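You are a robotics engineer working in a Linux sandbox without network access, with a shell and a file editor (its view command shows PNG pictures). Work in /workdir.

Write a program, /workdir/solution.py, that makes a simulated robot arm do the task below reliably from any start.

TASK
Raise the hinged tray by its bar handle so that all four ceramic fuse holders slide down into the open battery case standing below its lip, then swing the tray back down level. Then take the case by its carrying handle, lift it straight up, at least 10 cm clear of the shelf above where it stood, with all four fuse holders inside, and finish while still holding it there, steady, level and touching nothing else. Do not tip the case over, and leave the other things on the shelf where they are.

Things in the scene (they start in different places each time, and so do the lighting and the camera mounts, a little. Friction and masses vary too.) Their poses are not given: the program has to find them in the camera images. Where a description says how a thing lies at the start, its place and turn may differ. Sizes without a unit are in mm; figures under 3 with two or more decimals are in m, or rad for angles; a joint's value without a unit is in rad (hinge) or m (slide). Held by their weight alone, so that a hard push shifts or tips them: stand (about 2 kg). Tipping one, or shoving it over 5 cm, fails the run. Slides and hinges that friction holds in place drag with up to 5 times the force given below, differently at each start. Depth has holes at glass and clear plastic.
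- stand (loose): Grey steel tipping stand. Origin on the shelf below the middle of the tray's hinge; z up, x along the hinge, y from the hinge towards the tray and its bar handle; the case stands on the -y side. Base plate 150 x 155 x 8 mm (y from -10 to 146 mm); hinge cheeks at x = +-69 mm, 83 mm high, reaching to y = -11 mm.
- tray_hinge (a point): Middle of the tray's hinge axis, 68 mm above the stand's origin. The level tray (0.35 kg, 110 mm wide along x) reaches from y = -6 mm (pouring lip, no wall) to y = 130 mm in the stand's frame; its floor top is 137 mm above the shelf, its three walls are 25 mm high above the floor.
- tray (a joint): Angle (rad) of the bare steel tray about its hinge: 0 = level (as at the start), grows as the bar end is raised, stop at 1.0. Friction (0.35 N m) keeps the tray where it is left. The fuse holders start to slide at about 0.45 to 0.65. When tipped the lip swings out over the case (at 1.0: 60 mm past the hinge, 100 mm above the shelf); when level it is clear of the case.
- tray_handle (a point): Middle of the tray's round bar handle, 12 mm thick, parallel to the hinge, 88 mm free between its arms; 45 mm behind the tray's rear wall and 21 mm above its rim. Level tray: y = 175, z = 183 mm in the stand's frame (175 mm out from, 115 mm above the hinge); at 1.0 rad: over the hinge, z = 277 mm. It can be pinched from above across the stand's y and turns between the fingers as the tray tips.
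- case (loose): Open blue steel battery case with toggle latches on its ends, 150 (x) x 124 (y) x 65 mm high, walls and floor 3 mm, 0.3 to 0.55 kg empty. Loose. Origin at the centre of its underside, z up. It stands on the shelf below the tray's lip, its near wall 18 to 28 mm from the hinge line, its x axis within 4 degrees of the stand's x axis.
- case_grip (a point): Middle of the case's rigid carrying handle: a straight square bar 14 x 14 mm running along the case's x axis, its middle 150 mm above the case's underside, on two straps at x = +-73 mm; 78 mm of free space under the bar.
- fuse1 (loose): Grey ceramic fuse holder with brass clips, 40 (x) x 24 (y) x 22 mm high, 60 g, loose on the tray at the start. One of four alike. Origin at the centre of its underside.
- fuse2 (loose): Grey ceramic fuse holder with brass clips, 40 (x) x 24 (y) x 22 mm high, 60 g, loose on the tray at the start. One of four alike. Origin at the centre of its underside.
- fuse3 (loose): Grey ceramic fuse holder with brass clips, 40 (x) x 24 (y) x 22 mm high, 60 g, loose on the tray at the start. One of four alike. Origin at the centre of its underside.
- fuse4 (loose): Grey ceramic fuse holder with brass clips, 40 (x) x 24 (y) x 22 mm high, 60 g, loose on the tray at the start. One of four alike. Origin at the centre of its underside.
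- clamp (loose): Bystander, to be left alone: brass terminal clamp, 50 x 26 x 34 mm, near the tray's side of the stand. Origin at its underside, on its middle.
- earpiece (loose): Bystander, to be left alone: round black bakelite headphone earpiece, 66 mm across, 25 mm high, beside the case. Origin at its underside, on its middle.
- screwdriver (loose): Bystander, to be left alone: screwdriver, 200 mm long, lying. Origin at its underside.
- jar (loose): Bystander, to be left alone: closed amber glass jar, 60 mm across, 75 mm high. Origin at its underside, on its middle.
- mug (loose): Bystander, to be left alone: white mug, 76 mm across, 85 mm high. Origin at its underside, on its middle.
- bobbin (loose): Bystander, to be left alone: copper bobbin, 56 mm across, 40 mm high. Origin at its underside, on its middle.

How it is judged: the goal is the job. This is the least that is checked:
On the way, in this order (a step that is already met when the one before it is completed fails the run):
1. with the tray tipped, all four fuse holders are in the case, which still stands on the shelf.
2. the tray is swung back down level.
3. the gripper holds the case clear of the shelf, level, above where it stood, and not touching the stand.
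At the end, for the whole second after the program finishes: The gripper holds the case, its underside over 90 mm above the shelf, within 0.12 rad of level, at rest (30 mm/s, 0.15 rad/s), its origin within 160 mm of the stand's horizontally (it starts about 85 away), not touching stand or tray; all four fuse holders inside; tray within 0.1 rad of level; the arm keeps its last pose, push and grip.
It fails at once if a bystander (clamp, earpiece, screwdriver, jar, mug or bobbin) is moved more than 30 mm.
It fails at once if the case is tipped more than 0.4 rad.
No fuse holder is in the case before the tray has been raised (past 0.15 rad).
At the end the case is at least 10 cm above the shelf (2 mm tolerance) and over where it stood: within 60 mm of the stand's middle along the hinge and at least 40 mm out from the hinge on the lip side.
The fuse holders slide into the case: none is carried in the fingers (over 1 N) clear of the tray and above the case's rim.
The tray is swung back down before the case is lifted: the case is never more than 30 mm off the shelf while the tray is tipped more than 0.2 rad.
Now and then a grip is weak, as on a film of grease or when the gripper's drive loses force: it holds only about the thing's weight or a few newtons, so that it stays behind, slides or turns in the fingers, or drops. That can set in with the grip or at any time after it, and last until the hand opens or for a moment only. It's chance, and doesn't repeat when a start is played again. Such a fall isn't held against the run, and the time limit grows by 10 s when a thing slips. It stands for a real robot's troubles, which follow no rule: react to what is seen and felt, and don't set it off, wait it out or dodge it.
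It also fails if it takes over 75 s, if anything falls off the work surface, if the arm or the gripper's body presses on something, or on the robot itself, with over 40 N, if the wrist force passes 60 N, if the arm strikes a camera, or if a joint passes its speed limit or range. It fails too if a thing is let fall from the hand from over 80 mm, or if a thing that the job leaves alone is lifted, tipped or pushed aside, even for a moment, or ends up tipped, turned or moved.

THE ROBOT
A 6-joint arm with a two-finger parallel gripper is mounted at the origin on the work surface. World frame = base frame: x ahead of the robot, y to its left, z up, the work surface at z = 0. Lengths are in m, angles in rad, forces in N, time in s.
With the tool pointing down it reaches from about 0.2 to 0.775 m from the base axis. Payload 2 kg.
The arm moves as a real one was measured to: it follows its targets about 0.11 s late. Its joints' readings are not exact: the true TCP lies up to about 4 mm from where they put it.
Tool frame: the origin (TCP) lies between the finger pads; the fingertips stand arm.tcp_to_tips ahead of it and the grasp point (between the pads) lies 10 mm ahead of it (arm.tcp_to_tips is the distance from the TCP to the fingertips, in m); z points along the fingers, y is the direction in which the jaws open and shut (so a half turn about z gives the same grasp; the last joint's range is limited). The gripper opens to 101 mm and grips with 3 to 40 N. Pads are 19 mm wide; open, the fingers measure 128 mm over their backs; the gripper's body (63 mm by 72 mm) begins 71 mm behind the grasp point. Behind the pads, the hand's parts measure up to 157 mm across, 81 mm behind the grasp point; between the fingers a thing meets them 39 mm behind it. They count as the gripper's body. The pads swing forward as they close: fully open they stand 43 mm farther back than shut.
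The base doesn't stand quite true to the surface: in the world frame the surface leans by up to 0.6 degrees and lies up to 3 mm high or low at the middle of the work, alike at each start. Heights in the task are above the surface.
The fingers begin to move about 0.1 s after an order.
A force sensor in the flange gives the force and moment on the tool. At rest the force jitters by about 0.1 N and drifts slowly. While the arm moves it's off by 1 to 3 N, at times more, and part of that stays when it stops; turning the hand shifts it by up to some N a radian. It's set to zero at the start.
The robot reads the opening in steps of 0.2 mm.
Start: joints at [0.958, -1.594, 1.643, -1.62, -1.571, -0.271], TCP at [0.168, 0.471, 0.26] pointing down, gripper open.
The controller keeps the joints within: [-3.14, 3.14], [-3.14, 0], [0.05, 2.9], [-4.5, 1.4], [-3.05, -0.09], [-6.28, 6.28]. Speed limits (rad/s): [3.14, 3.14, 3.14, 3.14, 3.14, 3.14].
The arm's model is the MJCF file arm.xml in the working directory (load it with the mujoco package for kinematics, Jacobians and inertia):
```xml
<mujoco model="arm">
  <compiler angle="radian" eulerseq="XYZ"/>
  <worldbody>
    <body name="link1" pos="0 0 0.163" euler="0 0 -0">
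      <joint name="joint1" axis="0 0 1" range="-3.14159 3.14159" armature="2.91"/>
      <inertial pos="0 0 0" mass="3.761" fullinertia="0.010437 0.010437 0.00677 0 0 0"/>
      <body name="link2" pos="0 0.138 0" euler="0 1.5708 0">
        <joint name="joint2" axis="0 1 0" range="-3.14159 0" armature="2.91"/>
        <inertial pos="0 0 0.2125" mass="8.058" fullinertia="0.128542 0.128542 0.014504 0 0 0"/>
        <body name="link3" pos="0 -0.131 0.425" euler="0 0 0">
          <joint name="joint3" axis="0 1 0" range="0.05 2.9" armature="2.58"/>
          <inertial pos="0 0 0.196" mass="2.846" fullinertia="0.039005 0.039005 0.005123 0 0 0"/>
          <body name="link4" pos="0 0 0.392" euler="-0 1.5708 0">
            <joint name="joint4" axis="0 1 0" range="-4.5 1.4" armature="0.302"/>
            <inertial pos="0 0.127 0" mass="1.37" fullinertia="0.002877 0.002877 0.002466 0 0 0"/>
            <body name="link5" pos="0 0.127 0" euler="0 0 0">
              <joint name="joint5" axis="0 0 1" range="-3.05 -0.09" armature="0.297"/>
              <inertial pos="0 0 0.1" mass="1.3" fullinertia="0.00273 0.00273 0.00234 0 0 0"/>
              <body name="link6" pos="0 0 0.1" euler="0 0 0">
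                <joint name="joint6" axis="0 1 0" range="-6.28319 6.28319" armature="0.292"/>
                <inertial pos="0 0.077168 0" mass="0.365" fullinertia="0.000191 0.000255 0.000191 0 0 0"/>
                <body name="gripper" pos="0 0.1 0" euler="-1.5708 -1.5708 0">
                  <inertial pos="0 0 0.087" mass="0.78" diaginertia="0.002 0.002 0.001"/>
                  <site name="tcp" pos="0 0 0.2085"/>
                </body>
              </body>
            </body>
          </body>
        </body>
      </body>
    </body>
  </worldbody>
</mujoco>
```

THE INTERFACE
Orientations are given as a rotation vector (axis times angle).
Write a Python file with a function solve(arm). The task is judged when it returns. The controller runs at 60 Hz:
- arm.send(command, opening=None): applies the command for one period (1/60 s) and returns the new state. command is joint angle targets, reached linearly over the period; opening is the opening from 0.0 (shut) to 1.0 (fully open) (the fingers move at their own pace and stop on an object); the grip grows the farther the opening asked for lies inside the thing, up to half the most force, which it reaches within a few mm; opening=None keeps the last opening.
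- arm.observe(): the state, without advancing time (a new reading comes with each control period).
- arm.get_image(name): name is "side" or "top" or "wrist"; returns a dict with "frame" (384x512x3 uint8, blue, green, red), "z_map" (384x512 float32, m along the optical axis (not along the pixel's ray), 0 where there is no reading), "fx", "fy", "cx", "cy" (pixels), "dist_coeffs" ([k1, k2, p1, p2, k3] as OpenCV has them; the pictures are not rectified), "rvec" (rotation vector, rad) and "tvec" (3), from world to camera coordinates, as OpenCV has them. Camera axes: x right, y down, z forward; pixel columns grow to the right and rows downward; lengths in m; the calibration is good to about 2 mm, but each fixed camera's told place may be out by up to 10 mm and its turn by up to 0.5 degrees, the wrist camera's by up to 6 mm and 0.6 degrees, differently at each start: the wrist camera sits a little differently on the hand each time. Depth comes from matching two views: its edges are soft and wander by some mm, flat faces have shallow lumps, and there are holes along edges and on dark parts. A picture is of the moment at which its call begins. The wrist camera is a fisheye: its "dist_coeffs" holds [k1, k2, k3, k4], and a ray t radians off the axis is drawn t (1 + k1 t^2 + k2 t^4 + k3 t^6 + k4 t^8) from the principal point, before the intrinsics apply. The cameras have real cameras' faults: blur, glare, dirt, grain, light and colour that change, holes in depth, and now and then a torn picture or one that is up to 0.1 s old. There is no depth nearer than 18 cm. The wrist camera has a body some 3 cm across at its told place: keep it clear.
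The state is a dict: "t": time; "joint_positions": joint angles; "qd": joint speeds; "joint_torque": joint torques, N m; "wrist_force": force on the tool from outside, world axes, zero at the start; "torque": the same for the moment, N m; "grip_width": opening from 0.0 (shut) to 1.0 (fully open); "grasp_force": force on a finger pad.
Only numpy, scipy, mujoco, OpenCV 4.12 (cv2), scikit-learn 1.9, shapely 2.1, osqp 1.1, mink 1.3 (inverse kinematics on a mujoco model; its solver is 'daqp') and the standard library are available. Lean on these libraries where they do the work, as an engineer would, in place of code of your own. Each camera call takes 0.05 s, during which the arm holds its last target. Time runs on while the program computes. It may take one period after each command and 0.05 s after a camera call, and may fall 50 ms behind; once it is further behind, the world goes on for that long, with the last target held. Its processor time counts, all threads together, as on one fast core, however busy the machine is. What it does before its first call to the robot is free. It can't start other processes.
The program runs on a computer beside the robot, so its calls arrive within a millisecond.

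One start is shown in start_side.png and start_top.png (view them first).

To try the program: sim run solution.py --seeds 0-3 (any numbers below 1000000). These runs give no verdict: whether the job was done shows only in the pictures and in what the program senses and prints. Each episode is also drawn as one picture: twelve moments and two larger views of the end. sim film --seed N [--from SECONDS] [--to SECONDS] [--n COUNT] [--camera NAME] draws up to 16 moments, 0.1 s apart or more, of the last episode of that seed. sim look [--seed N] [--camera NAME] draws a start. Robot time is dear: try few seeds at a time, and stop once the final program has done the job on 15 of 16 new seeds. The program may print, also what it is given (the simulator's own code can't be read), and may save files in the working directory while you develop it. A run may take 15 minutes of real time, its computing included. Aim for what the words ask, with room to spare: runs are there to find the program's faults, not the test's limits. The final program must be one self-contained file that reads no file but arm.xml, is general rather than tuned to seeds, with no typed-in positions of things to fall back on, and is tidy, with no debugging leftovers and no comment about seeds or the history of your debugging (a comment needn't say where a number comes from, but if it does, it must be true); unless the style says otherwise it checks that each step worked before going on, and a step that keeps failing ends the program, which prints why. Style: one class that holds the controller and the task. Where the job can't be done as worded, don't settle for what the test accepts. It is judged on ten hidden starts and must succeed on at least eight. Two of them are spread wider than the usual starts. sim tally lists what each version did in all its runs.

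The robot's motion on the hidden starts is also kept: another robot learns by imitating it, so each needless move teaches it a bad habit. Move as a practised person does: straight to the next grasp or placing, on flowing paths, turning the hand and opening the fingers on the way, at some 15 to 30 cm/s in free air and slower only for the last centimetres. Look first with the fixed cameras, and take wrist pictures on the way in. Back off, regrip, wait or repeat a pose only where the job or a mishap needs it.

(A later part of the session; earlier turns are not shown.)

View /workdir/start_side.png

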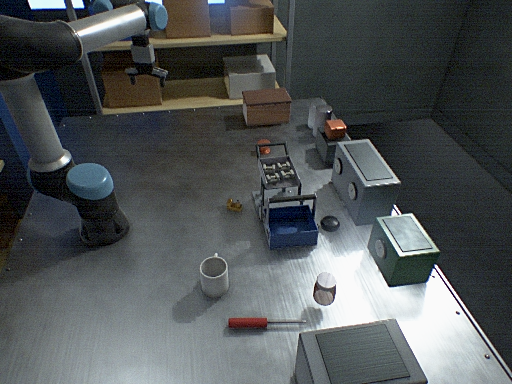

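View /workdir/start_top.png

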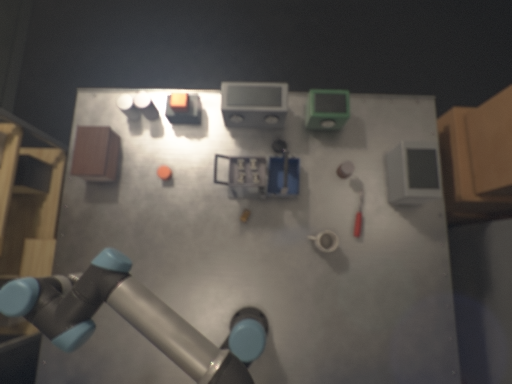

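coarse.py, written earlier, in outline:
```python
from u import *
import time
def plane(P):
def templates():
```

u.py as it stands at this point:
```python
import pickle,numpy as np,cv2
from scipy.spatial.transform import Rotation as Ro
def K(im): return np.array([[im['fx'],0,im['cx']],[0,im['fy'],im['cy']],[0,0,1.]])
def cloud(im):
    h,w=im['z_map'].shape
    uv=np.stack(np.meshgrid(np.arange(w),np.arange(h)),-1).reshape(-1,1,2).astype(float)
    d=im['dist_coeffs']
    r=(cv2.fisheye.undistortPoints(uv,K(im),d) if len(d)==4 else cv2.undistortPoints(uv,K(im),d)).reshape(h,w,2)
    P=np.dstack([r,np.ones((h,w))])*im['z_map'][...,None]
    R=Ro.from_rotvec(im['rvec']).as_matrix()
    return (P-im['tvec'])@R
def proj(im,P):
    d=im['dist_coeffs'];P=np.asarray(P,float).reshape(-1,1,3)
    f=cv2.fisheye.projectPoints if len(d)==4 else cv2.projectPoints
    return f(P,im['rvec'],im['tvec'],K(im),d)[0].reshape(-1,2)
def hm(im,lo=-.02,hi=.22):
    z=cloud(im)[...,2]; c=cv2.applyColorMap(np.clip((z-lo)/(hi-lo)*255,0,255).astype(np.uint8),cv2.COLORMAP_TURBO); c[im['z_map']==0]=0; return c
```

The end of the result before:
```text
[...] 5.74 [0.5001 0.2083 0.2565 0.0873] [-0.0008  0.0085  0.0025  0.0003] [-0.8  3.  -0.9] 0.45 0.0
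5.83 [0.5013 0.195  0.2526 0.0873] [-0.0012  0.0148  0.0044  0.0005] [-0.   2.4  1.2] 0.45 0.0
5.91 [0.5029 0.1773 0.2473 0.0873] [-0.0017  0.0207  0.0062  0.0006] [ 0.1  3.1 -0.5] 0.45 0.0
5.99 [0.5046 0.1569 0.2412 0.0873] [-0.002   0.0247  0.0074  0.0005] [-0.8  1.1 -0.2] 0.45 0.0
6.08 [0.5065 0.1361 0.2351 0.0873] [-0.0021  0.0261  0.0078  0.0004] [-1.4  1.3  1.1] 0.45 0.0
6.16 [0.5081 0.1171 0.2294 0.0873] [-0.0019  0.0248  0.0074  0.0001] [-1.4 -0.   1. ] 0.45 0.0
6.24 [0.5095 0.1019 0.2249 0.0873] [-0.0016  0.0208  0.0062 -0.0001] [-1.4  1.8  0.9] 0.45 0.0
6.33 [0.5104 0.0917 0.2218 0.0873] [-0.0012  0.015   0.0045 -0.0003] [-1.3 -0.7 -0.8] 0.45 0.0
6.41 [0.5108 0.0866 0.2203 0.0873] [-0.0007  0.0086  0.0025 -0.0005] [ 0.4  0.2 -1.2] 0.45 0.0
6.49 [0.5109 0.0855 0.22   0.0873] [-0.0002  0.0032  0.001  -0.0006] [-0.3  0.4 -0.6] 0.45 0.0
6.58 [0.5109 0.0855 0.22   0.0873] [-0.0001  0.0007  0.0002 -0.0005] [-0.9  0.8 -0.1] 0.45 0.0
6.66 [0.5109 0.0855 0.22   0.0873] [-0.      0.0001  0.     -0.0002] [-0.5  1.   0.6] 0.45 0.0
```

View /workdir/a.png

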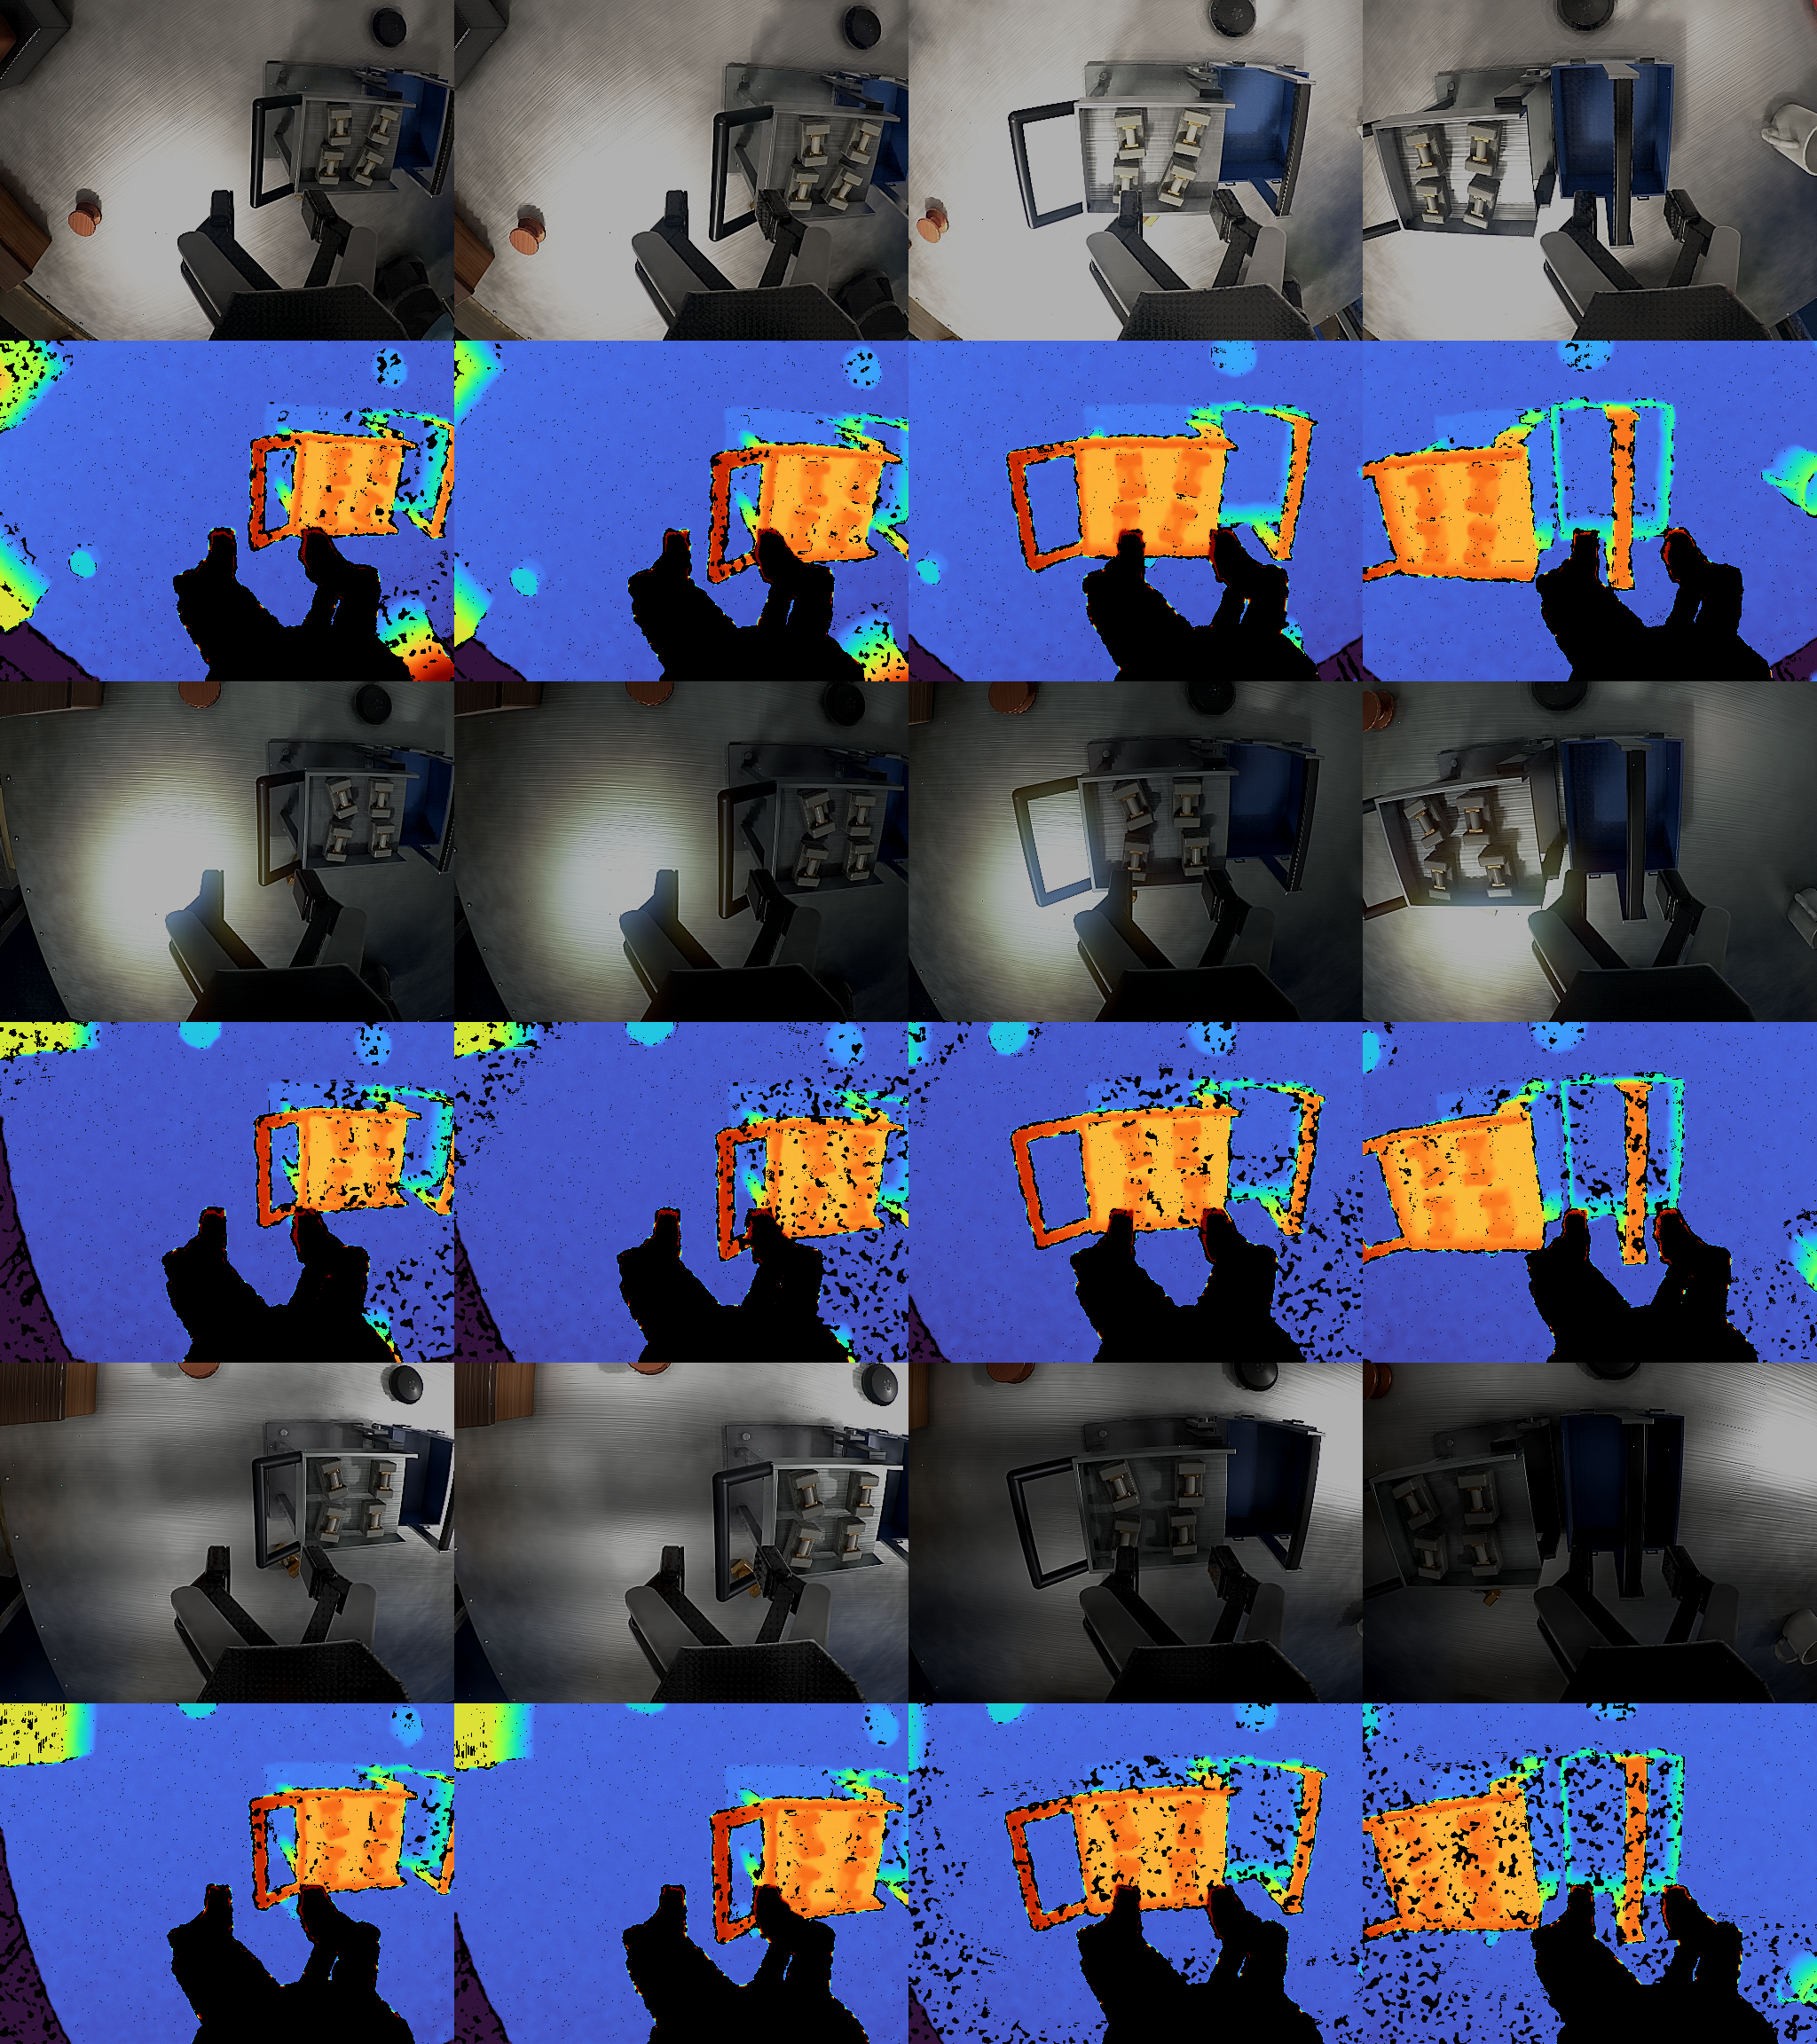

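```bash
cd /workdir; cat > v4.py <<'E'
from coarse import *
def draw(P,i,j,k,oi,oj,w,h,lo,hi,S=2000):
    im=np.zeros((int(h*S),int(w*S),3),np.uint8);P=P[np.argsort(P[:,k])]
    u=((P[:,i]-oi)*S).astype(int);v=((oj+h-P[:,j])*S).astype(int);ok=(u>=0)&(u<im.shape[1]-1)&(v>=0)&(v<im.shape[0]-1)
    for g in np.arange(-.3,.4,.02):
        cv2.line(im,(int((g-oi)*S),0),(int((g-oi)*S),9999),(50,50,50) if abs(g)>1e-6 else (150,150,150));cv2.line(im,(0,int((oj+h-g)*S)),(9999,int((oj+h-g)*S)),(50,50,50) if abs(g)>1e-6 else (150,150,150))
    c=cv2.applyColorMap(np.clip((P[ok,k]-lo)/(hi-lo)*255,0,255).astype(np.uint8)[:,None],cv2.COLORMAP_TURBO)[:,0]
    im[v[ok],u[ok]]=c;im[v[ok]+1,u[ok]]=c;return im
if __name__=='__main__':
  rows=[]
  for s,k in[(0,'bar_lo'),(0,'case'),(1,'bar_hi'),(2,'case')]:
    d=pickle.load(open(f'data/e{s}.pkl','rb'));im=d['pics'][k];P=cloud(im)[im['z_map']>0]
    c=plane(P[::10]);P[:,2]-=P[:,:2]@c[:2]+c[2];P=Ro.from_euler('z',-d['a']).apply(P-np.r_[d['o'],0]);P=P[(P[:,2]>.005)&(abs(P[:,0])<.11)]
    rows.append(np.hstack([draw(P,1,0,2,-.18,-.11,.4,.22,0,.2),draw(P,1,2,0,-.18,0,.4,.22,-.1,.1),draw(P,0,2,1,-.1,0,.2,.22,-.2,.2)]))
  cv2.imwrite('a.png',np.vstack(rows))
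E
python v4.py
```

View /workdir/a.png

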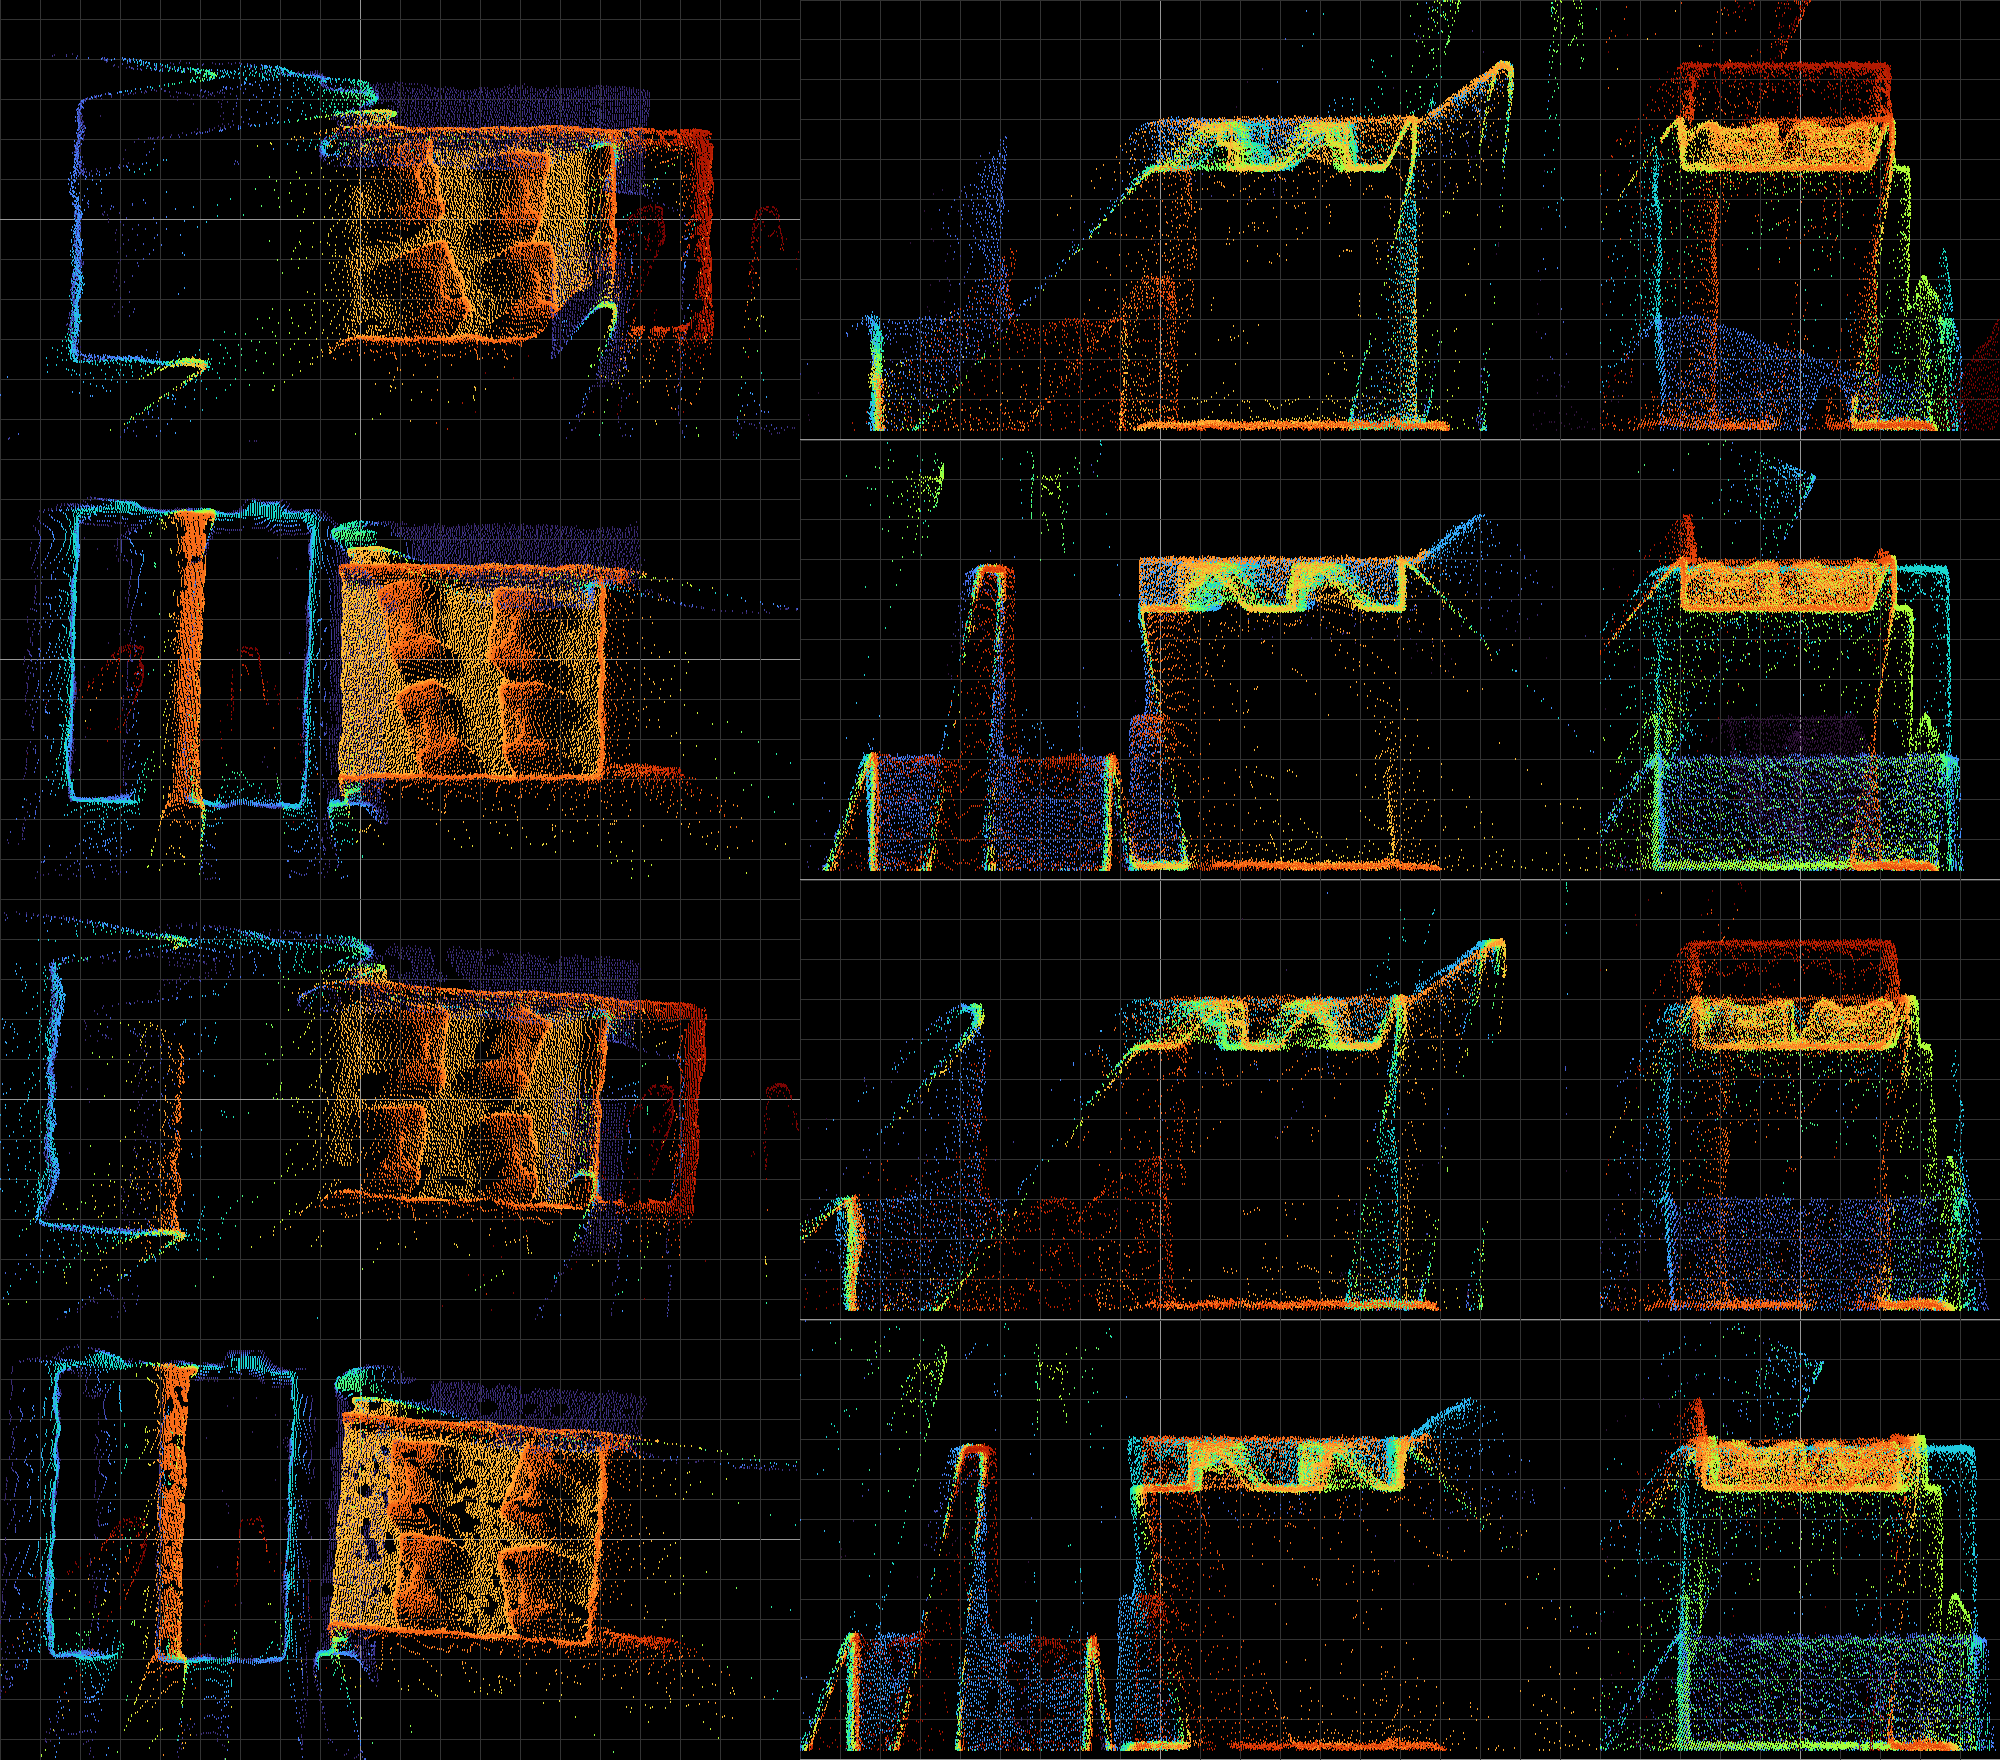

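```bash
cd /workdir; cat > v5.py <<'E'
from u import *
import mujoco,itertools
m=mujoco.MjModel.from_xml_path('arm.xml');D=mujoco.MjData(m)
rows=[]
for s in range(16):
    d=pickle.load(open(f'data/s{s}.pkl','rb'));D.qpos[:]=d['s']['joint_positions'];mujoco.mj_forward(m,D);R=D.site_xmat[0].reshape(3,3);p=D.site_xpos[0]
    res=[]
    for im in d['wrist']:
        T=np.zeros((384,512),np.uint8);polys=[]
        for sg in(-1,1):
            C=np.array(list(itertools.product([-.0095,.0095],[sg*.0505,sg*.0605],[-.018,-.035])))
            uv=proj(im,C@R.T+p);h=cv2.convexHull(np.round(uv).astype(np.int32));polys.append(h);cv2.fillConvexPoly(T,h,1)
        t=(2*T.astype(np.float32)-1)*cv2.dilate(T,np.ones((21,21),np.uint8));ys,xs=np.nonzero(T)
        v0,v1,u0,u1=ys.min()-10,ys.min()+30,xs.min()-10,xs.max()+11;M=25
        H=(im['z_map']<.2).astype(np.float32)
        S=cv2.matchTemplate(H[v0-M:v1+M,u0-M:u1+M],t[v0:v1,u0:u1],cv2.TM_CCOEFF_NORMED);_,sc,_,(du,dv)=cv2.minMaxLoc(S);res.append((round(sc,2),du-M,dv-M))
    print(s,res)
    a=im['frame'].copy();a=(255*(a/255.)**.5).astype(np.uint8);b=cv2.cvtColor((255-H*255).astype(np.uint8),8)
    for x in(a,b): cv2.polylines(x,[h+[du-M,dv-M] for h in polys],True,(0,0,255))
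    rows.append(np.hstack([a[220:320,120:480],b[220:320,120:480]]))
cv2.imwrite('a.png',cv2.resize(np.hstack([np.vstack(rows[:8]),np.vstack(rows[8:])]),None,fx=1.4,fy=1.4))
E
python v5.py
```

View /workdir/a.png

```text
0 [(0.39, -8, -2), (0.45, -7, -3)]
1 [(0.52, 3, -1), (0.53, 3, 0)]
2 [(0.45, 2, -6), (0.47, 1, -5)]
3 [(0.53, 0, 0), (0.53, -1, 0)]
4 [(0.54, 3, -16), (0.55, 2, -17)]
5 [(0.55, -3, -14), (0.54, -2, -14)]
6 [(0.49, -4, -2), (0.51, -4, -2)]
7 [(0.44, 6, -5), (0.43, 7, -5)]
8 [(0.49, -2, -8), (0.5, -2, -8)]
9 [(0.48, 6, -6), (0.5, 6, -6)]
10 [(0.5, -10, -4), (0.55, -9, -3)]
11 [(0.56, 1, -1), (0.53, 3, 1)]
12 [(0.49, 6, -5), (0.51, 8, -5)]
13 [(0.43, 2, -6), (0.42, 2, -8)]
14 [(0.53, 2, -2), (0.53, 2, -4)]
15 [(0.43, -6, -6), (0.36, -6, -6)]
```

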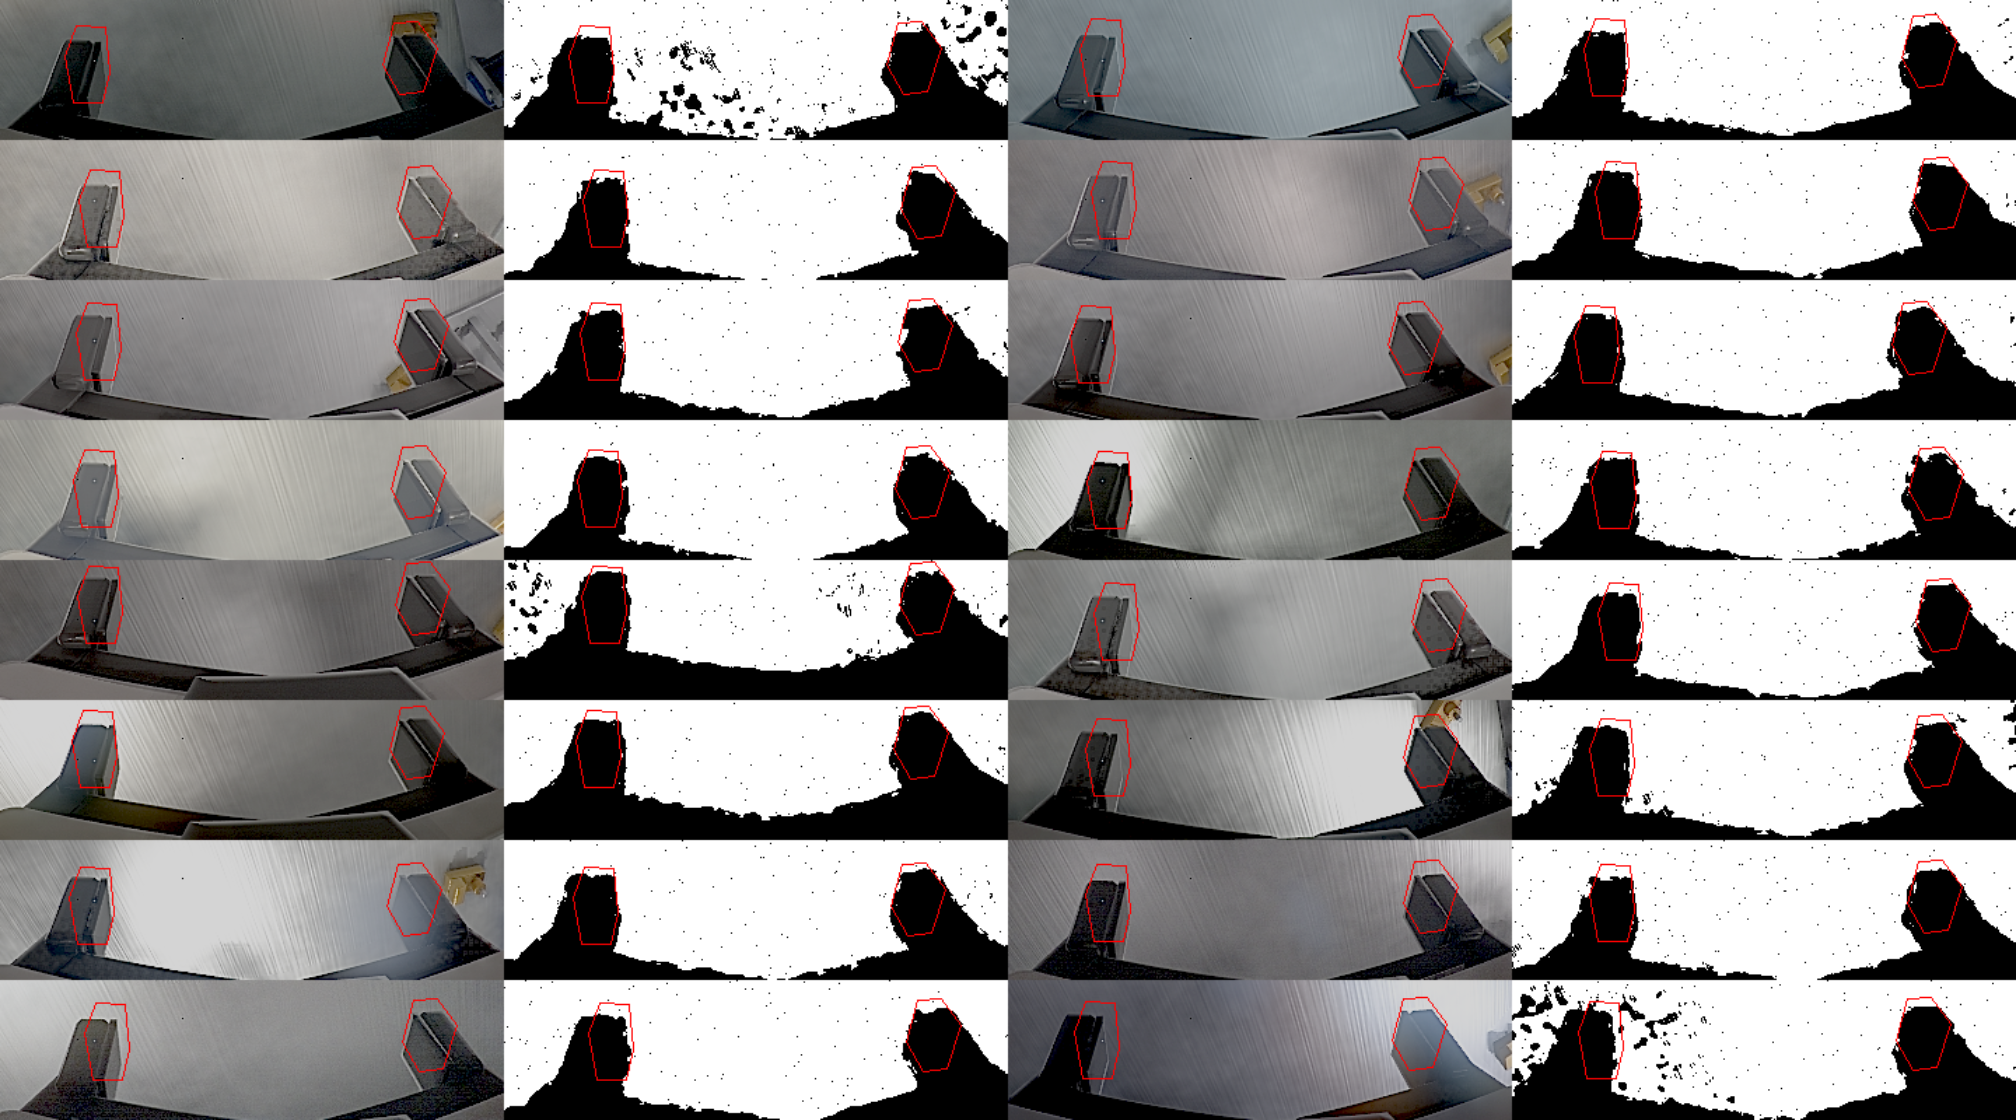

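```bash
cd /workdir; cat > solution.py <<'E'
"""Tip a tray of fuse holders into a battery case, level the tray, lift the case.

The top camera finds the stand. On the way to each handle the wrist camera's depth is fitted
with a model of the tray or the case, which corrects the path in flight. Each step is checked
by touch and by sight, and is taken up again if the grip slipped.

A pose is [x, y, z, yaw]. The hand always points down and its pose is that of the grasp point.
The stand's pose goes on with the tray's angle, the case's with its roll and pitch.
"""
import itertools

import cv2
import mink
import mujoco
import numpy as np
from scipy.interpolate import BSpline
from scipy.optimize import least_squares
from scipy.spatial.transform import Rotation

DT = 1 / 60
CAMERA_TICKS = 3            # control periods that a camera call takes
UP = np.array([0.0, 0.0, 1.0, 0.0])

# Hand
GRASP_AHEAD = 0.010         # grasp point ahead of the TCP
JAW_SPAN = 0.101
JAW_READY = 0.040 / JAW_SPAN
FIRM_GRIP = 12.0            # N on a pad

# Motion
TRAVEL_SPEED = 0.28
SWING_SPEED = 0.16
LIFT_SPEED = 0.15
HOVER = 0.09                # height above a handle at which the hand comes in
LOOK_AT = (0.10, 0.05)      # path left to go at each wrist picture
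BUMP_FORCE = 12.0

# Job
POUR_ANGLES = (0.90, 0.95, 0.97)
LEVEL_TRAY = 0.04
LIFT_HEIGHT = 0.13
MIN_HEIGHT = 0.11
LEVEL_CASE = 0.08
TRIES = 4

# Tray, in a frame on the hinge that tips with it. Boxes are (centre, half size).
HINGE = np.array([0.0, 0.0, 0.068])
TRAY_BAR = np.array([0.0, 0.175, 0.115])
TRAY_FLOOR = 0.069
TRAY_BOXES = np.array([
    [[0.0, 0.062, 0.0675], [0.055, 0.068, 0.0015]],
    [[-0.0535, 0.062, 0.080], [0.0015, 0.068, 0.014]],
    [[0.0535, 0.062, 0.080], [0.0015, 0.068, 0.014]],
    [[0.0, 0.1295, 0.080], [0.055, 0.0015, 0.014]]])
# Rods are (one end, the other end).
TRAY_RODS = np.array([
    [[-0.049, 0.175, 0.115], [0.049, 0.175, 0.115]],
    [[-0.049, 0.134, 0.089], [-0.049, 0.175, 0.115]],
    [[0.049, 0.134, 0.089], [0.049, 0.175, 0.115]]])
ROD_RADIUS = 0.0055
TRAY_BAR_WIDTH = 0.012

# Case, in its own frame
CASE_FROM_STAND = np.array([0.0, -0.085, 0.0])
CASE_BAR = np.array([0.0, 0.0, 0.150])
CASE_BOXES = np.array([
    [[0.0, 0.0, 0.150], [0.074, 0.007, 0.007]],
    [[0.0, 0.0, 0.0015], [0.075, 0.062, 0.0015]],
    [[0.0, -0.0605, 0.0325], [0.075, 0.0015, 0.0325]],
    [[0.0, 0.0605, 0.0325], [0.075, 0.0015, 0.0325]],
    [[-0.0735, 0.0, 0.0325], [0.0015, 0.062, 0.0325]],
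    [[0.0735, 0.0, 0.0325], [0.0015, 0.062, 0.0325]],
    [[-0.0735, 0.0, 0.110], [0.0015, 0.010, 0.045]],
    [[0.0735, 0.0, 0.110], [0.0015, 0.010, 0.045]]])
CASE_BAR_WIDTH = 0.014
E
sed -i 's/\[sg\*.0505,sg\*.0605\]/[sg*.0495,sg*.064]/; s/ys.min()+30/ys.min()+18/' v5.py; python v5.py
```

View /workdir/a.png

```text
0 [(0.48, -8, 5), (0.58, -8, 5)]
1 [(0.65, 2, 6), (0.61, 2, 6)]
2 [(0.58, 2, 0), (0.62, 1, 1)]
3 [(0.62, 0, 6), (0.61, 1, 6)]
4 [(0.62, 3, -12), (0.58, 2, -12)]
5 [(0.6, -3, -8), (0.63, -2, -8)]
6 [(0.65, -5, 2), (0.64, -5, 3)]
7 [(0.55, 3, 2), (0.58, 6, 3)]
8 [(0.61, -3, 0), (0.63, -2, 0)]
9 [(0.62, 4, 0), (0.64, 4, 0)]
10 [(0.6, -10, 4), (0.61, -9, 3)]
11 [(0.62, 0, 6), (0.59, 4, 6)]
12 [(0.63, 5, 1), (0.62, 5, 0)]
13 [(0.54, 1, -2), (0.57, 0, -2)]
14 [(0.65, 2, 4), (0.62, 1, 4)]
15 [(0.56, -9, 0), (0.42, -8, 0)]
```

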